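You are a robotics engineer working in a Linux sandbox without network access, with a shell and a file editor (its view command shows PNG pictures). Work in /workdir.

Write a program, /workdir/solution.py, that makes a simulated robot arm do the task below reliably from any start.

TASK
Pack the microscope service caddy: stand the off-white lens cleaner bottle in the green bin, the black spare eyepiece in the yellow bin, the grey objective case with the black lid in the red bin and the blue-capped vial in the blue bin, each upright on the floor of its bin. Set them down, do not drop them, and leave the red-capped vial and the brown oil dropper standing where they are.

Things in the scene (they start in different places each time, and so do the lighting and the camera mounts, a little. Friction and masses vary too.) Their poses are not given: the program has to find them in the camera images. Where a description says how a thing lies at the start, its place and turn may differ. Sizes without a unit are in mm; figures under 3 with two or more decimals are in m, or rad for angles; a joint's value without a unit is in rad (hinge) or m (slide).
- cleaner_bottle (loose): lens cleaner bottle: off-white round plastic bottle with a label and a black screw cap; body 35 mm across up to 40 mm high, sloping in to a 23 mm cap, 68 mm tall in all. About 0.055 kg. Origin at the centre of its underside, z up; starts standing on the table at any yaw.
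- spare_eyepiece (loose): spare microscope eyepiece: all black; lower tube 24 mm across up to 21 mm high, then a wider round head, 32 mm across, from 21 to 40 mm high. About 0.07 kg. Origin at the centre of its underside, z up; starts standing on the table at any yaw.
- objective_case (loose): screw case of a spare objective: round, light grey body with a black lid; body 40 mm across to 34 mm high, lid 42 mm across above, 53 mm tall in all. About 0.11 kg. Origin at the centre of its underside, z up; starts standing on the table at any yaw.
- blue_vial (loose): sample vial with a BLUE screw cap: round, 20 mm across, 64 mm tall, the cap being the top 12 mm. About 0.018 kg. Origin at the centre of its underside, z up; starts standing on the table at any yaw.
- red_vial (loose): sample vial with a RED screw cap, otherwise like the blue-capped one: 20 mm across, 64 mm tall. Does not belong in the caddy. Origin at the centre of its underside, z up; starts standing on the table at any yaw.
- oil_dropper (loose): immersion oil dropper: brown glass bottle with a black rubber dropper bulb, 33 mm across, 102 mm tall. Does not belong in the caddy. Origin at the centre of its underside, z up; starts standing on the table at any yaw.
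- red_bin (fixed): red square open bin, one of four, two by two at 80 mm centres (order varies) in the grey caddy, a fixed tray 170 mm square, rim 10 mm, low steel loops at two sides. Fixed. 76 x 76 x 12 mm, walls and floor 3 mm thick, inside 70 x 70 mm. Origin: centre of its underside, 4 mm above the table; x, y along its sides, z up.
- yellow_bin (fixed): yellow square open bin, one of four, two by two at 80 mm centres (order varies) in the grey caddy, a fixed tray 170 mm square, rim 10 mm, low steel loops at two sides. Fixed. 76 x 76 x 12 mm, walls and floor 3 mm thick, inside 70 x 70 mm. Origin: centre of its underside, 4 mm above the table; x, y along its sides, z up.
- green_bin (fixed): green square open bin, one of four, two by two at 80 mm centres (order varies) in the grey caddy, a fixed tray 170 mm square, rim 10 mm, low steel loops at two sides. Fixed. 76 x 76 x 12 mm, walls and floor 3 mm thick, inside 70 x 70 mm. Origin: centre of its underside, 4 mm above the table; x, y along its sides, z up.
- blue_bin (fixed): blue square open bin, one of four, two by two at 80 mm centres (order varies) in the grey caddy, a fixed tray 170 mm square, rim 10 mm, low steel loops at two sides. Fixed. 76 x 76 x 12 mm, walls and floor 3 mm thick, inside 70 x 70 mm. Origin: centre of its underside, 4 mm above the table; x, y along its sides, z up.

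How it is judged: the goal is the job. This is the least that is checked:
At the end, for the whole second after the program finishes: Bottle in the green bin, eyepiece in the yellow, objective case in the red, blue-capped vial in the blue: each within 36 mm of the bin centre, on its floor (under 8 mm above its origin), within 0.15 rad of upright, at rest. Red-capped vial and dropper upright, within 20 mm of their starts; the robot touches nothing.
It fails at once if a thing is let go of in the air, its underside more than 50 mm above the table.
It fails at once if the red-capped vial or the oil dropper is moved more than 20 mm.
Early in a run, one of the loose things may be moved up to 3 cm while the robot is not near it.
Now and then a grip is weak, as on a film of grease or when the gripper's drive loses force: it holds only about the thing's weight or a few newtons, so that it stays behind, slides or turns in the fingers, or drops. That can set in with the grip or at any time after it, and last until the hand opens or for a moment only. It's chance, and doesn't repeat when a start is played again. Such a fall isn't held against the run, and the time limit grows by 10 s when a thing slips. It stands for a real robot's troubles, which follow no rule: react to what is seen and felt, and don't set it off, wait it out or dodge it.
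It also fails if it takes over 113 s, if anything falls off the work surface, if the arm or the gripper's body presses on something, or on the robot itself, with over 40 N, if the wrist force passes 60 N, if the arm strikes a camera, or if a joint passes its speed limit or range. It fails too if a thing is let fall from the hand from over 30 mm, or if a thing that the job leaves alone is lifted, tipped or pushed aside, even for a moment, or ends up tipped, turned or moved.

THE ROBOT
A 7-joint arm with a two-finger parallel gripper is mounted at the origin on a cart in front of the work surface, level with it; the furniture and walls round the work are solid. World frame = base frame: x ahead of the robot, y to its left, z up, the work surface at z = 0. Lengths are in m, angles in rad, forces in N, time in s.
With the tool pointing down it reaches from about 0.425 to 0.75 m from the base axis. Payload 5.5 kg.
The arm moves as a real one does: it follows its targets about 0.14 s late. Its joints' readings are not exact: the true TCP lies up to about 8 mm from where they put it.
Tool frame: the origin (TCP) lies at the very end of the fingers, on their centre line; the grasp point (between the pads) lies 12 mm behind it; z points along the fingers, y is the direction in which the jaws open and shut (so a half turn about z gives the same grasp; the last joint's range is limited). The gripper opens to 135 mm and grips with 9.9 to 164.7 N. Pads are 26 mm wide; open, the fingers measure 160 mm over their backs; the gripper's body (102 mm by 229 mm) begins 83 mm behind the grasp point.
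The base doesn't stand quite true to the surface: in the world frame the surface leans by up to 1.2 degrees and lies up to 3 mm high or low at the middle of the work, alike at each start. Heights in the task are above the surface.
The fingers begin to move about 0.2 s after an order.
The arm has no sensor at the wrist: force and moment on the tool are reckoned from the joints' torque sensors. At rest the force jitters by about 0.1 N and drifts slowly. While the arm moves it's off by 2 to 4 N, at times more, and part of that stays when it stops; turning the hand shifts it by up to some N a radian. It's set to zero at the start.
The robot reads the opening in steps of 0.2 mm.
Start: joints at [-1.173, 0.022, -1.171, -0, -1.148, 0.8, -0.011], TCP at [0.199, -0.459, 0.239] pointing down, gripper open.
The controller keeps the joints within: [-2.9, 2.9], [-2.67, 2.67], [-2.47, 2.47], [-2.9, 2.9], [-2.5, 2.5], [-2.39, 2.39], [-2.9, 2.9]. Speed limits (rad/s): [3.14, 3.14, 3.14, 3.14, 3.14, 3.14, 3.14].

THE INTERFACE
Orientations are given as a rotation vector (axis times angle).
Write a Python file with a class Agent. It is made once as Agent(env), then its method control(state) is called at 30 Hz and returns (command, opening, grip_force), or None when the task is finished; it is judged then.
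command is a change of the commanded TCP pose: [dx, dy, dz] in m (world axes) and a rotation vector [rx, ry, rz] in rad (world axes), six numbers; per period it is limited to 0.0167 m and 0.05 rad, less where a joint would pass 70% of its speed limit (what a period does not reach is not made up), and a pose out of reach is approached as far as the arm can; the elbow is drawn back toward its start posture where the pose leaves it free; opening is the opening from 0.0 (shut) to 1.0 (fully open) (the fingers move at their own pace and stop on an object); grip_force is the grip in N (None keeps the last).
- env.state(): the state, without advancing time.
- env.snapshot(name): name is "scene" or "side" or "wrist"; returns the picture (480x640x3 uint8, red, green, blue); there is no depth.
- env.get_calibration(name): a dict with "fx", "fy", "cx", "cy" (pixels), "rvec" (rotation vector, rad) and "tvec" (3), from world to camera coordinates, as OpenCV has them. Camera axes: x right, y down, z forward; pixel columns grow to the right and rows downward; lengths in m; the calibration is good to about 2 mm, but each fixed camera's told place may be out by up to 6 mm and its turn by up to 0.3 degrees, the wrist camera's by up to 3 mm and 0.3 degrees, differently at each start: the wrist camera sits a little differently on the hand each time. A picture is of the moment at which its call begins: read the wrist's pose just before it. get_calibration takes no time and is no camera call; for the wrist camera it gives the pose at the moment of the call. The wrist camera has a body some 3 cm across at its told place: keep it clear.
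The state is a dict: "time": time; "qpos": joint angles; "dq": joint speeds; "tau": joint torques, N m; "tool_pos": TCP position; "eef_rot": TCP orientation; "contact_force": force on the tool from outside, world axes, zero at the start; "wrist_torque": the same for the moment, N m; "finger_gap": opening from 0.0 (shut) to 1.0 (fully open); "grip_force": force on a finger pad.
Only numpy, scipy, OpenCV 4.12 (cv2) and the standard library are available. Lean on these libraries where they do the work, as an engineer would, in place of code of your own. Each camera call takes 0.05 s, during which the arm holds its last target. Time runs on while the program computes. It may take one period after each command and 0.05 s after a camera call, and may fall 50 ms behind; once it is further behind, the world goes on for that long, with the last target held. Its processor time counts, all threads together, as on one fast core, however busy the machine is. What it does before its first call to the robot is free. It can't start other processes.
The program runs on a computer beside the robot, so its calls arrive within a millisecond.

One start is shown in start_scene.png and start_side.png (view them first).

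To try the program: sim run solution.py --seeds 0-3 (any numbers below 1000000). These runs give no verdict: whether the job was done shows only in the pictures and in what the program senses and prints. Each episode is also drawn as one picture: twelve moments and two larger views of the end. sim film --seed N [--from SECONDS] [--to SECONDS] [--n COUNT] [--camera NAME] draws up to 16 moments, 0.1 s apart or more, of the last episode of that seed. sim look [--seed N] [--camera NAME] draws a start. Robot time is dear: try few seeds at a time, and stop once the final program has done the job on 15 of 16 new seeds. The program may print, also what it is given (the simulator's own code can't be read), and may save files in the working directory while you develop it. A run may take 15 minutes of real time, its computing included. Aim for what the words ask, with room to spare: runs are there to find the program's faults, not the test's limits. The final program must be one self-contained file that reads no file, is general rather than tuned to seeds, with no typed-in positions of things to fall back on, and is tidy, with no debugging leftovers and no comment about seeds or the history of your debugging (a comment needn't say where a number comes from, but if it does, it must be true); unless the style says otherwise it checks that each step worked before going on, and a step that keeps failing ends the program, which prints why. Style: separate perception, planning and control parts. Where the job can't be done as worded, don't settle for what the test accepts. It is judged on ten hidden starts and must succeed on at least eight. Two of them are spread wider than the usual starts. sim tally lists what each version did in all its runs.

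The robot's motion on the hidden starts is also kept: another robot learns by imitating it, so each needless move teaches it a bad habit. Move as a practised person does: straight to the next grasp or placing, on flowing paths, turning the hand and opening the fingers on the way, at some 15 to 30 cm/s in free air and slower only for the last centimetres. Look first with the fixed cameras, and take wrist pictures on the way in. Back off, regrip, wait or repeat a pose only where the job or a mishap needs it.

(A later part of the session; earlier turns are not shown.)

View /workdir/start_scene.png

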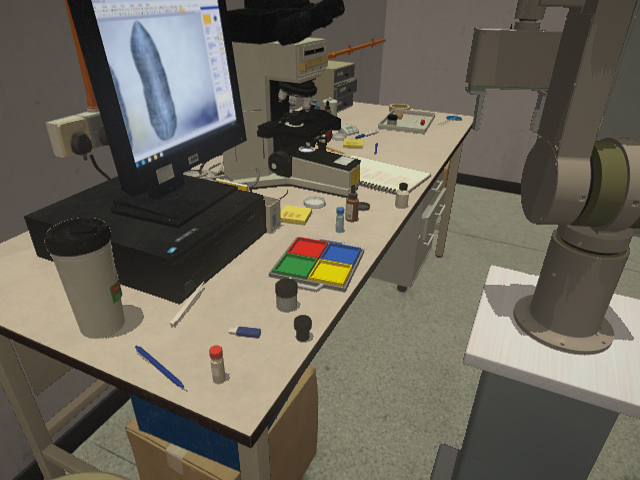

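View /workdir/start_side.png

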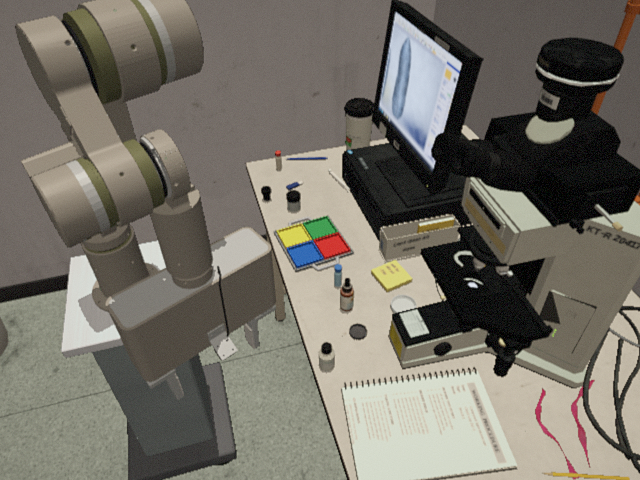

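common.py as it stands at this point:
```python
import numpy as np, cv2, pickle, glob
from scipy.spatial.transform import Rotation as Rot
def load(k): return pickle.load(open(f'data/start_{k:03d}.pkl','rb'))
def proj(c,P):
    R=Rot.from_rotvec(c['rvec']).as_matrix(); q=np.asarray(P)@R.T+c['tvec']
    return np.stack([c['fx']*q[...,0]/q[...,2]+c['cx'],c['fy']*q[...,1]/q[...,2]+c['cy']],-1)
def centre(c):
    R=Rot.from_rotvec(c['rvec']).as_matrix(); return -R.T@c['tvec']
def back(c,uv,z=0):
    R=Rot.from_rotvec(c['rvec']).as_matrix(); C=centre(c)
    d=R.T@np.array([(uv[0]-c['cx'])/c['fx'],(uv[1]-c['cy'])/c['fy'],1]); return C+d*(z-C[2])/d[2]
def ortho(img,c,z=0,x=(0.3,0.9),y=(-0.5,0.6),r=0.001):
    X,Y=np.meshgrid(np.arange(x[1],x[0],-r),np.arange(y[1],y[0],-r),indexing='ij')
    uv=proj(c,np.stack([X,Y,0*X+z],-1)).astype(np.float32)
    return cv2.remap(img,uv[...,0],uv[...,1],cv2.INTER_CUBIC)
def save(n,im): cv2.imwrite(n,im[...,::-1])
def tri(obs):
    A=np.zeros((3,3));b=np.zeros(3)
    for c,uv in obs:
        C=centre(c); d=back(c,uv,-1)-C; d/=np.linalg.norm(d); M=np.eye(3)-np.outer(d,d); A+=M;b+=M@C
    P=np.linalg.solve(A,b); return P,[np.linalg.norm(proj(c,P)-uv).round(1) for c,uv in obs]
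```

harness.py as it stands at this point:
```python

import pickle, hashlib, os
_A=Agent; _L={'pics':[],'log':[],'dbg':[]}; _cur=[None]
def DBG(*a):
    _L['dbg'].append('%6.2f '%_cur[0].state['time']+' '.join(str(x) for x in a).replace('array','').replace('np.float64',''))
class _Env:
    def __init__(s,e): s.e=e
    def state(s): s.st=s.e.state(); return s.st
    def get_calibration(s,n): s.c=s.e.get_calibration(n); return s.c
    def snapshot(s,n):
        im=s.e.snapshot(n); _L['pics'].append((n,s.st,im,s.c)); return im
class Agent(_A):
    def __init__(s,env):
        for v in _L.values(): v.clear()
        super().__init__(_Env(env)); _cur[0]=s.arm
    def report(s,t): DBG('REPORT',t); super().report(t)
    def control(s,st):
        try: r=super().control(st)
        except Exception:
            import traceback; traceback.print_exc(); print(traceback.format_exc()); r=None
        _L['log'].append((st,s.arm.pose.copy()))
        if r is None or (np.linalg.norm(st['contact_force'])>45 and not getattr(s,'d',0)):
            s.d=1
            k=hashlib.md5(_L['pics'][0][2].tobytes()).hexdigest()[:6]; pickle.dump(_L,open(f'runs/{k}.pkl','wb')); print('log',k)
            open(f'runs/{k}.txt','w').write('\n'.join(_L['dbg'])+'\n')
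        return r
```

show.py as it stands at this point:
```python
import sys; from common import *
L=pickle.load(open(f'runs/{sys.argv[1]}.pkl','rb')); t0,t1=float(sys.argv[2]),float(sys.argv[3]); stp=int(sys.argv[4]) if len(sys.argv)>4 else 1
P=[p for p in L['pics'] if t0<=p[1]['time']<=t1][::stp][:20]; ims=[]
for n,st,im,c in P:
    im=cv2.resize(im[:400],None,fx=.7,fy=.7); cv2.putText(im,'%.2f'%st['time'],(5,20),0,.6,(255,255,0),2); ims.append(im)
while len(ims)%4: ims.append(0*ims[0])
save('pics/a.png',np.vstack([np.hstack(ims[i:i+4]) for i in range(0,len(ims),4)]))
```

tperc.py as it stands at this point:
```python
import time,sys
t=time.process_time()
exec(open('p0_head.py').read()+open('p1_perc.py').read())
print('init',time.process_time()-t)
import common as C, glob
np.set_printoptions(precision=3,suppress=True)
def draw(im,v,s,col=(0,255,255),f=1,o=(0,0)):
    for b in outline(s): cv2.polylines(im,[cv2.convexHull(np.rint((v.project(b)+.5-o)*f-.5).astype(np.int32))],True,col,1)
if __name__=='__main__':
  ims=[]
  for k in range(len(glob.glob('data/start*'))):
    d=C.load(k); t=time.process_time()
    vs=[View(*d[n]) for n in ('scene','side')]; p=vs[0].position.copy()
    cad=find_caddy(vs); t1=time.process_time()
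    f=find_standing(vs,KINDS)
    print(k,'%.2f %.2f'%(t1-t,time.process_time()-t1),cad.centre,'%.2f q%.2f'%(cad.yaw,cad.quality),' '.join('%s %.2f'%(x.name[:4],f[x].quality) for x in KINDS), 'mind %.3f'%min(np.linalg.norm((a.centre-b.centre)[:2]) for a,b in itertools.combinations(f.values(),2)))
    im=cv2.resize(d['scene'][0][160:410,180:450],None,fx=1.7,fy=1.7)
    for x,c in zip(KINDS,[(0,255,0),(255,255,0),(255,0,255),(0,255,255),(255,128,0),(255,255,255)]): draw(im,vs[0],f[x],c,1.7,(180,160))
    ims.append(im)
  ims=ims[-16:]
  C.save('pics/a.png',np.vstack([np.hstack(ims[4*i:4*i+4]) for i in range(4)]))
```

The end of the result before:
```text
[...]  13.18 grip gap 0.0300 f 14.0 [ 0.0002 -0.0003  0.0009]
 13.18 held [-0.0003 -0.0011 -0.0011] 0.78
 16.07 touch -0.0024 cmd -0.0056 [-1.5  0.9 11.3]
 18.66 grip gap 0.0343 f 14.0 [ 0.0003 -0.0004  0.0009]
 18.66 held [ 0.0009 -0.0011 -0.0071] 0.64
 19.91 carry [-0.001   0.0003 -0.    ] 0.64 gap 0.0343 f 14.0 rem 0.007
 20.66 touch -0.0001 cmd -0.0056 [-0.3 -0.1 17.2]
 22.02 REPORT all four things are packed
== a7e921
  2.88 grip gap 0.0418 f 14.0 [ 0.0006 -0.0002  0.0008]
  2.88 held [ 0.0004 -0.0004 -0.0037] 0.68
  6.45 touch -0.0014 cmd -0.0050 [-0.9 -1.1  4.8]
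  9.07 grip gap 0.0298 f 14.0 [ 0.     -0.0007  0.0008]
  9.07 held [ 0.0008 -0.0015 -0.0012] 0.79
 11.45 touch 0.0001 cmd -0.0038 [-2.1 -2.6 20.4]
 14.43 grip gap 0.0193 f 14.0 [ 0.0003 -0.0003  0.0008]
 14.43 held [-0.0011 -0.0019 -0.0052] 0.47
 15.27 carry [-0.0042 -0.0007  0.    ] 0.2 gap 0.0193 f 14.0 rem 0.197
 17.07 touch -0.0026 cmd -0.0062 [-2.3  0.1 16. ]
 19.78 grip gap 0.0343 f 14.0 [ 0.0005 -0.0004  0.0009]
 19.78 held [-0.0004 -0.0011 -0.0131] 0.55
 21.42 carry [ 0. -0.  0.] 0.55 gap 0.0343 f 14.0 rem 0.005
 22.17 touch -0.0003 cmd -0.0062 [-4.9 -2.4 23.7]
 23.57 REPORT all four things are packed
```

```bash
cd /workdir; cat > show2.py <<'E'
import sys; from common import *
rows=[]
for a in sys.argv[1:]:
    k,t0,t1=a.split(':'); L=pickle.load(open(f'runs/{k}.pkl','rb'))
    P=[p for p in L['pics'] if float(t0)<=p[1]['time']<=float(t1) and p[0]=='wrist'][:8]; ims=[]
    for n,st,im,c in P:
        im=cv2.resize(im[200:370,210:350],None,fx=1.6,fy=1.6); cv2.putText(im,'%.2f z%.0f'%(st['time'],1000*st['tool_pos'][2]),(5,20),0,.6,(255,255,0),2); ims.append(im)
    while len(ims)<8: ims.append(0*ims[0])
    rows.append(np.hstack(ims))
save('pics/a.png',np.vstack(rows))
E
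python3 show2.py 272533:3:7 85a556:8.5:13 0297c9:2:6 f17719:2.7:7 f17719:8:12 a7e921:14:18 272533:18:23
python3 -c "
from common import *
for k,t0,t1 in (('0297c9',2.9,4),('ed5c26',3.7,4.6),('272533',3.0,3.7),('85a556',9.3,10.4)):
  L=pickle.load(open(f'runs/{k}.pkl','rb'))
  print(k)
  for s,p in L['log']:
    if t0<s['time']<t1: print('%.2f'%s['time'],s['tool_pos'].round(4),p[:3].round(4),'gap %.1f gf %.1f'%(s['finger_gap']*135,s['grip_force']))
"
```

View /workdir/pics/a.png

```text
0297c9
2.91 [ 0.4132 -0.236   0.0291] [ 0.4128 -0.2359  0.0284] gap 19.3 gf 15.0
2.94 [ 0.4132 -0.236   0.0291] [ 0.4128 -0.2359  0.0293] gap 19.3 gf 14.0
3.02 [ 0.4133 -0.236   0.029 ] [ 0.4128 -0.2358  0.0311] gap 19.3 gf 14.0
3.06 [ 0.4134 -0.236   0.0291] [ 0.4128 -0.2358  0.0334] gap 19.3 gf 14.0
3.09 [ 0.4134 -0.236   0.029 ] [ 0.4128 -0.2357  0.0357] gap 19.3 gf 10.3
3.12 [ 0.4134 -0.236   0.029 ] [ 0.4129 -0.2356  0.0381] gap 19.5 gf 3.1
3.16 [ 0.4134 -0.236   0.029 ] [ 0.4129 -0.2355  0.0404] gap 19.5 gf 0.9
3.19 [ 0.4134 -0.236   0.029 ] [ 0.413  -0.2352  0.0427] gap 19.5 gf 0.5
3.23 [ 0.4138 -0.2361  0.0295] [ 0.4131 -0.2347  0.045 ] gap 19.5 gf 0.4
3.26 [ 0.414  -0.2362  0.0307] [ 0.4134 -0.2338  0.0479] gap 19.5 gf 0.4
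3.29 [ 0.4137 -0.2358  0.0325] [ 0.4138 -0.2322  0.0506] gap 19.5 gf 0.4
3.33 [ 0.4133 -0.2352  0.035 ] [ 0.4144 -0.2302  0.0525] gap 19.5 gf 0.4
3.36 [ 0.413  -0.2345  0.0378] [ 0.4151 -0.2277  0.0538] gap 19.5 gf 0.4
3.39 [ 0.4131 -0.2337  0.0409] [ 0.4161 -0.2243  0.0547] gap 19.5 gf 0.4
3.42 [ 0.4136 -0.2326  0.044 ] [ 0.4173 -0.2201  0.0552] gap 19.5 gf 0.4
3.51 [ 0.4153 -0.2284  0.0501] [ 0.4187 -0.2149  0.0555] gap 19.5 gf 0.4
3.54 [ 0.4159 -0.2268  0.0516] [ 0.4204 -0.2089  0.0556] gap 19.3 gf 14.0
3.58 [ 0.4166 -0.2246  0.0527] [ 0.4224 -0.202   0.0557] gap 19.3 gf 14.0
3.61 [ 0.4177 -0.2216  0.0539] [ 0.4245 -0.1944  0.0557] gap 19.3 gf 14.0
3.64 [ 0.4194 -0.2179  0.0551] [ 0.4269 -0.1858  0.0558] gap 19.3 gf 14.0
3.67 [ 0.4215 -0.2136  0.0565] [ 0.4295 -0.177   0.0559] gap 19.3 gf 14.0
3.71 [ 0.424  -0.2084  0.058 ] [ 0.432  -0.1681  0.0559] gap 19.3 gf 14.0
3.74 [ 0.4265 -0.2022  0.0591] [ 0.4345 -0.1592  0.056 ] gap 19.3 gf 14.0
3.77 [ 0.4288 -0.1949  0.0597] [ 0.437  -0.1504  0.0561] gap 19.3 gf 14.0
3.81 [ 0.431  -0.1869  0.06  ] [ 0.4397 -0.1415  0.0561] gap 19.3 gf 14.0
3.89 [ 0.4359 -0.167   0.0603] [ 0.4427 -0.1326  0.0562] gap 19.3 gf 14.0
3.92 [ 0.4374 -0.161   0.0604] [ 0.446  -0.1236  0.0562] gap 19.3 gf 14.0
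3.96 [ 0.4391 -0.1548  0.0605] [ 0.4495 -0.1145  0.0563] gap 19.3 gf 14.0
3.99 [ 0.4412 -0.1481  0.0605] [ 0.4529 -0.1055  0.0564] gap 19.3 gf 14.0
ed5c26
3.76 [ 0.4525 -0.2284  0.0418] [ 0.4566 -0.2147  0.0474] gap 30.4 gf 14.0
3.79 [ 0.4532 -0.2267  0.0433] [ 0.4586 -0.2087  0.0475] gap 30.4 gf 14.0
3.83 [ 0.454  -0.2245  0.0445] [ 0.4608 -0.2019  0.0475] gap 30.4 gf 14.0
3.86 [ 0.4551 -0.2215  0.0455] [ 0.4633 -0.1942  0.0475] gap 30.4 gf 14.0
3.89 [ 0.4566 -0.2177  0.0464] [ 0.466  -0.1857  0.0475] gap 30.4 gf 14.0
3.92 [ 0.4587 -0.213   0.0474] [ 0.4689 -0.1768  0.0476] gap 30.6 gf 8.4
3.96 [ 0.4613 -0.2074  0.0485] [ 0.4718 -0.168   0.0476] gap 30.6 gf 5.8
3.99 [ 0.4641 -0.201   0.0494] [ 0.4746 -0.1592  0.0476] gap 30.6 gf 5.3
4.03 [ 0.4672 -0.1939  0.0503] [ 0.4775 -0.1504  0.0476] gap 30.6 gf 5.2
4.11 [ 0.4744 -0.1753  0.0519] [ 0.4804 -0.1415  0.0476] gap 30.4 gf 14.0
4.14 [ 0.4763 -0.1695  0.0521] [ 0.4832 -0.1327  0.0477] gap 30.4 gf 14.0
4.17 [ 0.4782 -0.1634  0.0521] [ 0.4861 -0.1239  0.0477] gap 30.4 gf 14.0
4.21 [ 0.4803 -0.1567  0.0521] [ 0.4889 -0.115   0.0477] gap 30.4 gf 14.0
4.24 [ 0.4827 -0.1494  0.0521] [ 0.4918 -0.1062  0.0477] gap 30.4 gf 14.0
4.28 [ 0.485  -0.1415  0.0521] [ 0.4947 -0.0974  0.0478] gap 30.4 gf 14.0
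4.31 [ 0.4874 -0.1331  0.0521] [ 0.4975 -0.0885  0.0478] gap 30.4 gf 14.0
4.34 [ 0.4897 -0.1245  0.0521] [ 0.5004 -0.0797  0.0478] gap 30.4 gf 14.0
4.38 [ 0.4918 -0.1157  0.0521] [ 0.5033 -0.0709  0.0478] gap 30.4 gf 14.0
4.41 [ 0.4938 -0.1068  0.0521] [ 0.5061 -0.062   0.0478] gap 30.4 gf 14.0
4.49 [ 0.498  -0.0858  0.052 ] [ 0.509  -0.0532  0.0479] gap 30.4 gf 14.0
4.53 [ 0.4995 -0.0797  0.052 ] [ 0.5118 -0.0444  0.0479] gap 30.4 gf 14.0
4.56 [ 0.5014 -0.0736  0.052 ] [ 0.5147 -0.0355  0.0479] gap 30.4 gf 14.0
4.59 [ 0.5036 -0.0669  0.0521] [ 0.5176 -0.0267  0.0479] gap 30.4 gf 14.0
272533
3.02 [ 0.4657 -0.2507  0.0252] [ 0.4653 -0.2507  0.0244] gap 41.8 gf 15.4
3.06 [ 0.4657 -0.2507  0.0252] [ 0.4653 -0.2507  0.0253] gap 41.8 gf 14.0
3.14 [ 0.4657 -0.2507  0.0252] [ 0.4653 -0.2507  0.0271] gap 41.8 gf 14.0
3.17 [ 0.4657 -0.2507  0.0252] [ 0.4653 -0.2507  0.0294] gap 41.8 gf 14.0
3.21 [ 0.4657 -0.2507  0.0252] [ 0.4653 -0.2506  0.0318] gap 41.8 gf 9.4
3.24 [ 0.4657 -0.2507  0.0252] [ 0.4653 -0.2505  0.0341] gap 42.0 gf 8.0
3.27 [ 0.4657 -0.2507  0.0252] [ 0.4654 -0.2503  0.0364] gap 42.0 gf 7.7
3.31 [ 0.4657 -0.2507  0.0252] [ 0.4655 -0.25    0.039 ] gap 42.0 gf 7.7
3.34 [ 0.466  -0.2509  0.0254] [ 0.4657 -0.2494  0.0424] gap 42.0 gf 7.6
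3.38 [ 0.4664 -0.251   0.0265] [ 0.466  -0.248   0.0456] gap 42.0 gf 7.6
3.41 [ 0.4662 -0.2506  0.0282] [ 0.4665 -0.2464  0.0477] gap 42.0 gf 7.6
3.44 [ 0.4658 -0.25    0.0307] [ 0.4671 -0.2443  0.0492] gap 42.0 gf 7.6
3.48 [ 0.4655 -0.2492  0.0339] [ 0.4679 -0.2416  0.0503] gap 42.2 gf 7.6
3.51 [ 0.4655 -0.2484  0.0372] [ 0.4689 -0.2381  0.051 ] gap 42.2 gf 7.6
3.54 [ 0.4658 -0.2474  0.0404] [ 0.4701 -0.2338  0.0513] gap 42.0 gf 14.0
3.62 [ 0.4677 -0.243   0.0463] [ 0.4716 -0.2287  0.0515] gap 42.0 gf 14.0
3.66 [ 0.4683 -0.2413  0.0478] [ 0.4732 -0.2228  0.0515] gap 42.0 gf 14.0
3.69 [ 0.469  -0.239   0.0489] [ 0.4751 -0.2162  0.0515] gap 42.0 gf 14.0
85a556
9.31 [0.4694 0.208  0.0269] [0.4693 0.2088 0.0257] gap 44.0 gf 0.0
9.34 [0.4695 0.208  0.0267] [0.4693 0.2088 0.0257] gap 41.8 gf 0.0
9.38 [0.4695 0.2081 0.0266] [0.4693 0.2088 0.0257] gap 37.1 gf 0.0
9.41 [0.4696 0.2081 0.0266] [0.4693 0.2088 0.0257] gap 31.6 gf 0.0
9.44 [0.4696 0.2081 0.0265] [0.4693 0.2088 0.0257] gap 25.3 gf 0.0
9.47 [0.4696 0.2081 0.0265] [0.4693 0.2088 0.0257] gap 19.3 gf 14.3
9.51 [0.4696 0.2081 0.0265] [0.4693 0.2088 0.0266] gap 19.3 gf 14.0
9.59 [0.4697 0.2082 0.0265] [0.4694 0.2088 0.0283] gap 19.3 gf 14.0
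9.62 [0.4697 0.2081 0.0265] [0.4694 0.2088 0.0307] gap 19.3 gf 14.0
9.66 [0.4697 0.2082 0.0265] [0.4694 0.2087 0.033 ] gap 19.3 gf 14.0
9.69 [0.4697 0.2082 0.0264] [0.4695 0.2087 0.0353] gap 19.5 gf 4.2
9.72 [0.4697 0.2081 0.0264] [0.4697 0.2086 0.0377] gap 19.5 gf 1.9
9.76 [0.4697 0.2081 0.0264] [0.4699 0.2084 0.04  ] gap 19.5 gf 1.5
9.79 [0.4701 0.2083 0.0269] [0.4702 0.2081 0.0423] gap 19.5 gf 1.4
9.82 [0.4708 0.2086 0.0281] [0.471  0.2075 0.0452] gap 19.5 gf 1.4
9.86 [0.4707 0.2086 0.0298] [0.4723 0.2065 0.048 ] gap 19.5 gf 1.4
9.89 [0.4701 0.2083 0.032 ] [0.4739 0.2052 0.0499] gap 19.5 gf 1.4
9.93 [0.4697 0.2082 0.0347] [0.476  0.2036 0.0512] gap 19.5 gf 1.4
9.96 [0.4699 0.2082 0.0378] [0.4788 0.2014 0.0522] gap 19.5 gf 1.4
9.99 [0.4707 0.2079 0.0409] [0.4824 0.1986 0.0527] gap 19.3 gf 14.0
10.07 [0.4751 0.2057 0.0478] [0.4867 0.1952 0.0531] gap 19.3 gf 14.0
10.11 [0.4769 0.2046 0.05  ] [0.4916 0.1913 0.0533] gap 19.3 gf 14.0
10.14 [0.479  0.2031 0.0522] [0.4973 0.1869 0.0534] gap 19.3 gf 14.0
10.18 [0.4815 0.2009 0.0542] [0.5037 0.1819 0.0536] gap 19.3 gf 14.0
10.21 [0.4842 0.1979 0.0553] [0.5108 0.1763 0.0538] gap 19.3 gf 14.0
10.24 [0.4875 0.1942 0.0559] [0.5181 0.1706 0.054 ] gap 19.3 gf 14.0
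10.28 [0.4921 0.1901 0.0561] [0.5255 0.1648 0.0542] gap 19.3 gf 14.0
10.31 [0.4978 0.1857 0.0563] [0.5328 0.159  0.0544] gap 19.3 gf 14.0
10.34 [0.5042 0.1809 0.0565] [0.5401 0.1532 0.0546] gap 19.3 gf 14.0
10.38 [0.511  0.1757 0.0567] [0.5471 0.147  0.0548] gap 19.3 gf 14.0
```

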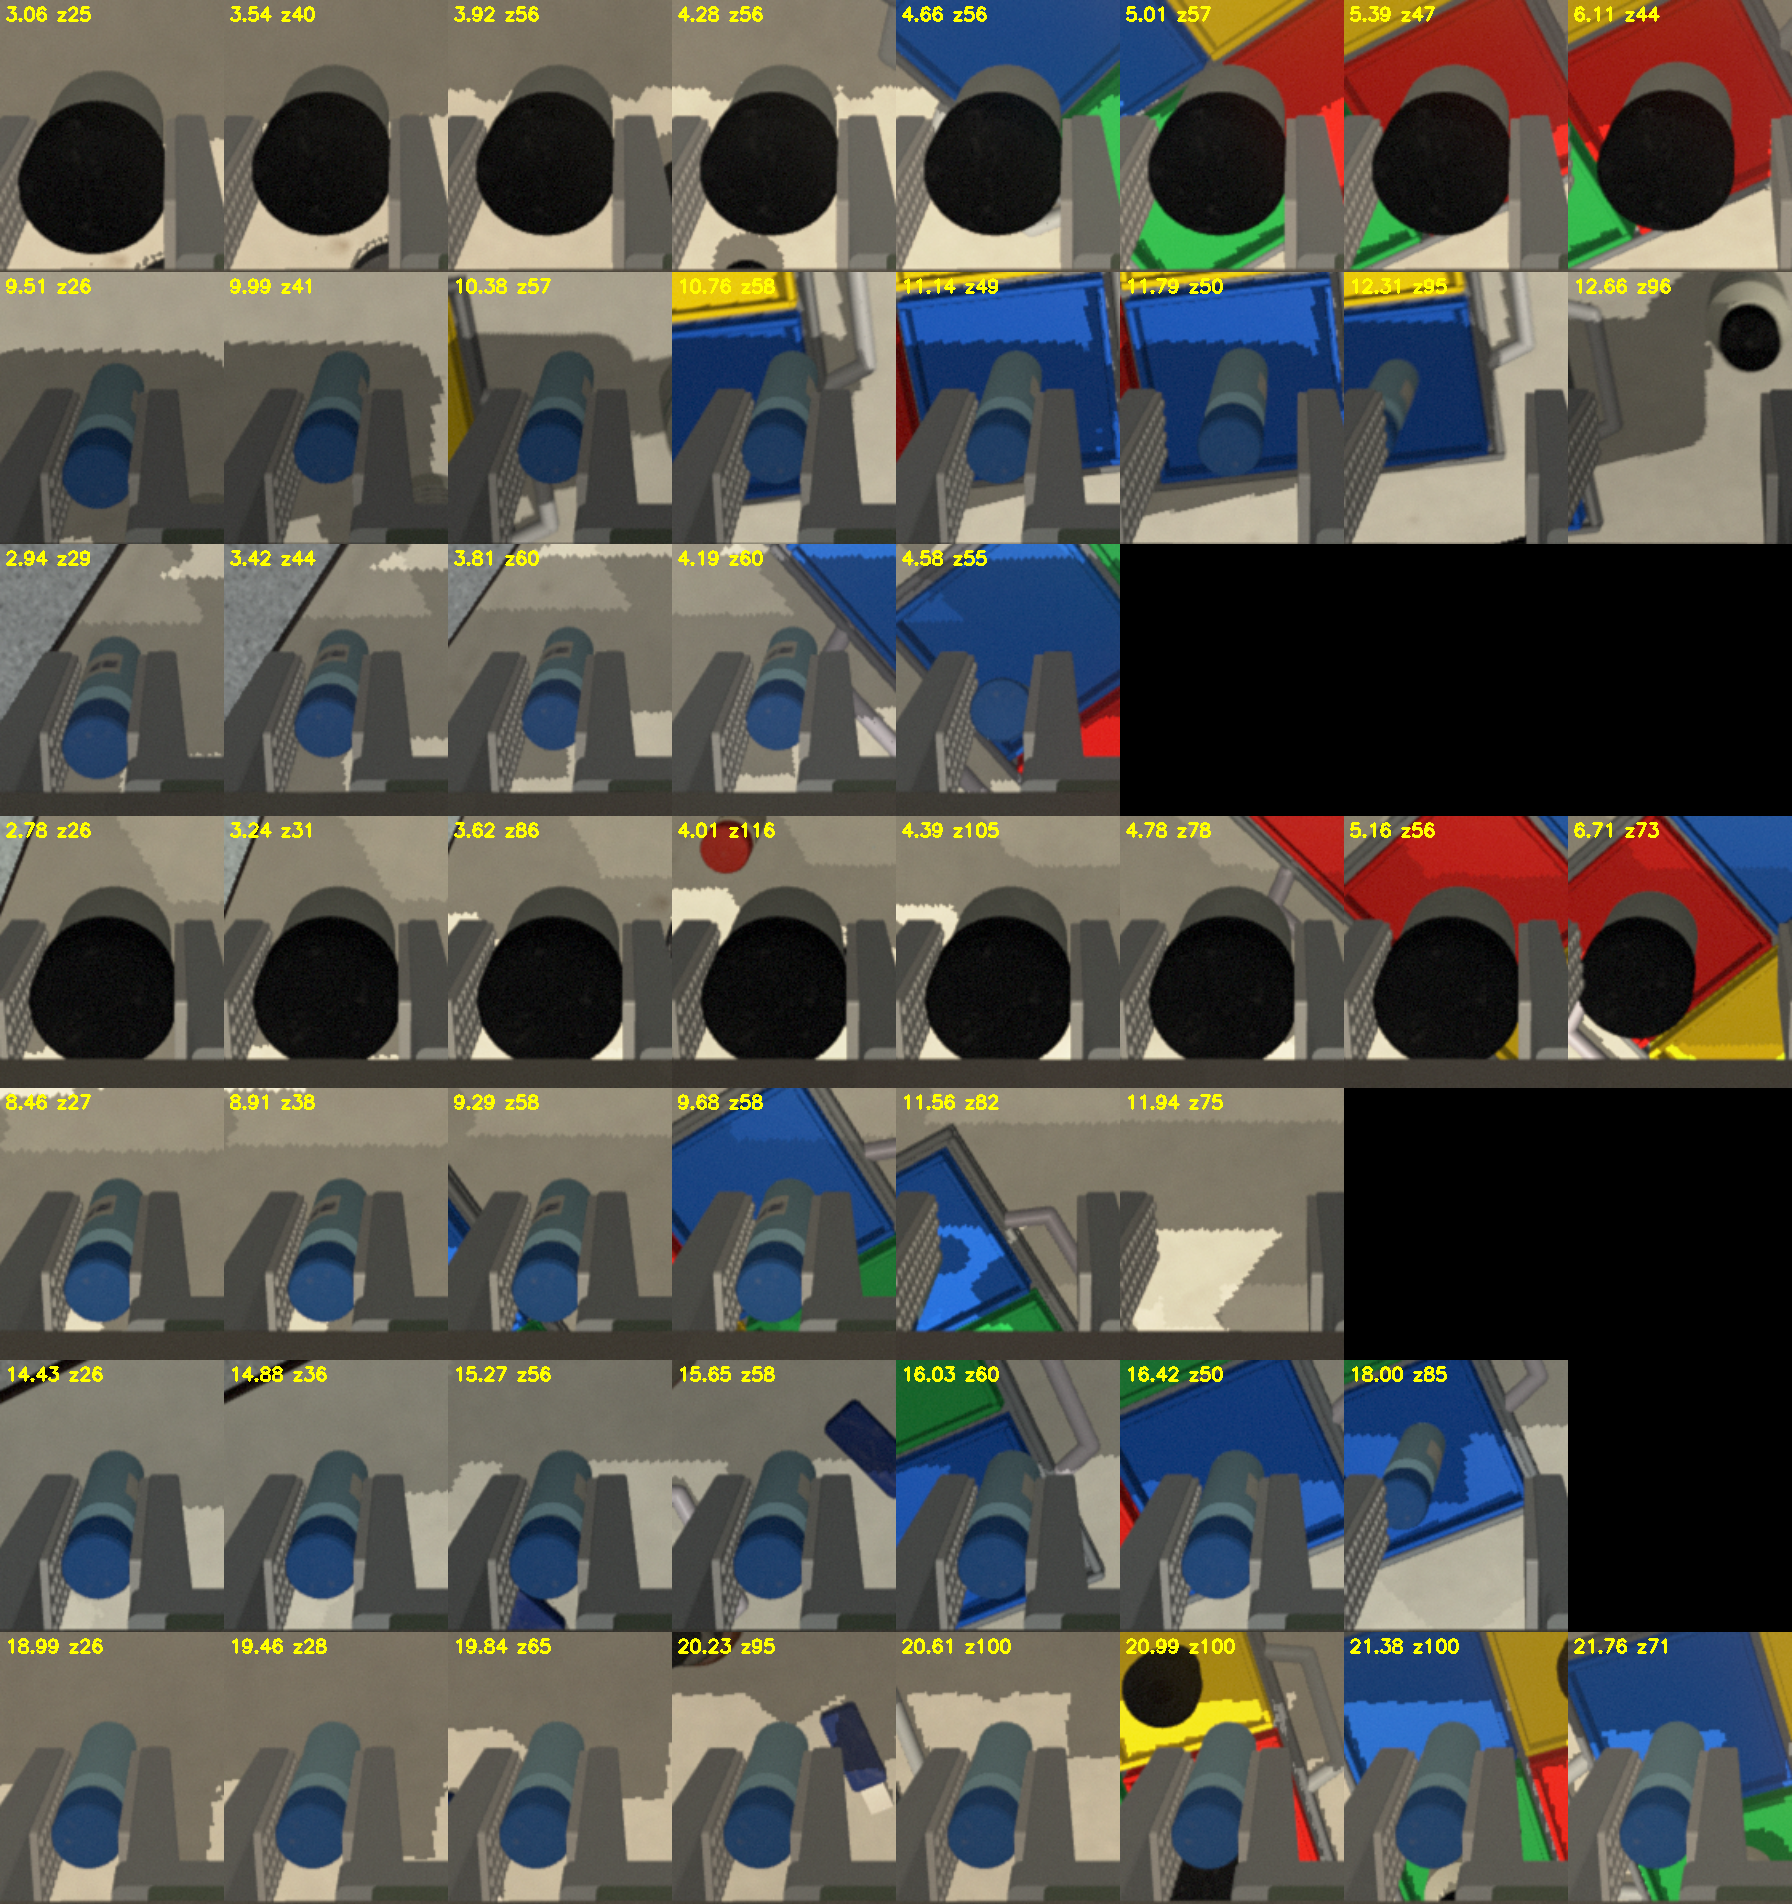

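```bash
cd /workdir; cat > tw.py <<'E'
import pickle,glob,common as C
exec(open('p0_head.py').read()+open('p1_perc.py').read()+open('p2_plan.py').read())
np.set_printoptions(precision=3,suppress=True,linewidth=200)
def wv(p,**k):
    n,st,im,c=p; return View(im,c,hand_solids(st['tool_pos'],Rotation.from_rotvec(st['eef_rot']).as_matrix(),st['finger_gap']*.135),**k)
if __name__=='__main__':
  for f in sorted(glob.glob('runs/*.pkl')):
    L=pickle.load(open(f,'rb')); W=[p for p in L['pics'] if p[0]=='wrist']
    r=[]
    for p in W[::3]:
        g=cv2.blur(p[2],(5,5)).max(2); r.append((np.percentile(g,.2),np.median(g[400:]),np.percentile(g[:360],90)))
    print(f);print(np.array(r).astype(int).T)
    # height error from the caddy's apparent size
    vs=[View(p[2],p[3]) for p in L['pics'][:2]]; cad=find_caddy(vs); out=[]
    for p in W:
        v=wv(p,darkest=.05); c=refine_caddy(v,refine_caddy(v,cad))
        if c.quality>.6:
            q=[];z0=v.position[2]
            for dz in np.arange(-.012,.0121,.002):
                v.position[2]=z0-dz; q.append(refine_caddy(v,c).quality)
            out.append(int(-12+2*np.argmax(q))); off=c.centre-cad.centre
    print('dz',out,off)
  C.save('pics/a.png',np.vstack([np.hstack([cv2.resize(C.load(4*i+j)['wrist'][0],None,fx=.6,fy=.6) for j in range(4)]) for i in range(4)]))
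E
python3 tw.py
```

View /workdir/pics/a.png

```text
runs/0297c9.pkl
[[ 37  29  35  28  16  16  13  27  18  19  27  23   6]
 [ 59  57  64  53  59  59  71  72  62  58  62  59  58]
 [217 207 228 199 217 218 239 237 225 216 159 188 214]]
dz [2, -2, 4, 4, 6, 4, 2, 2] [0.005 0.001]
runs/272533.pkl
[[ 53  13  16  15  37  13  19  21  16   8  37  24  42]
 [ 66  79  86  84  72  74  98  76  82  70  75  70  76]
 [184 217 246 223 197 201 243 212 223 193 182 192 210]]
dz [2, 6, 8] [ 0.004 -0.005]
runs/7248bd.pkl
[[  8   8   7   8   7   8   9   9   8   8  11  11   9   9]
 [ 61  67  73  77  71  65  73  75  67  68  80  63  67  71]
 [159 174 167 176 167 170 187 190 174 177 203 166 173 184]]
dz [4, 6, 6] [ 0.011 -0.001]
runs/85a556.pkl
[[  7   6   5   6   6   9   5   7   4   6   8   7   9]
 [ 78  69  70  78  72  59  57  71  55  60  61  67  74]
 [169 160 163 183 176 167 169 200 163 175 190 215 228]]
dz [4, 4, 2, 4, 6, 4] [ 0.008 -0.012]
runs/a7e921.pkl
[[  5   6   5   6   5   5   6  12  11   5   9   7]
 [ 55  57  58  62  57  51  62  55  54  61  52  55]
 [179 184 186 198 187 166 196 173 170 198 170 179]]
dz [6, 6, 6, 6, 8] [-0.001 -0.001]
runs/ed5c26.pkl
[[ 12  12  14  15  12  12  15  37  13  15  11]
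 [ 67  80  91  94  85  83  75  79  85  86  88]
 [195 223 248 242 225 227 217 224 232 235 238]]
dz [0, 6, 6, 8, 6, 6, 6] [0.003 0.003]
runs/f17719.pkl
[[ 13   8   7   8   9   8  12   9   6   6   8]
 [ 57  62  58  64  59  61  60  63  63  63  63]
 [235 242 237 243 235 239 237 233 244 244 244]]
dz [-8, 4, 4, 6] [ 0.001 -0.001]
```

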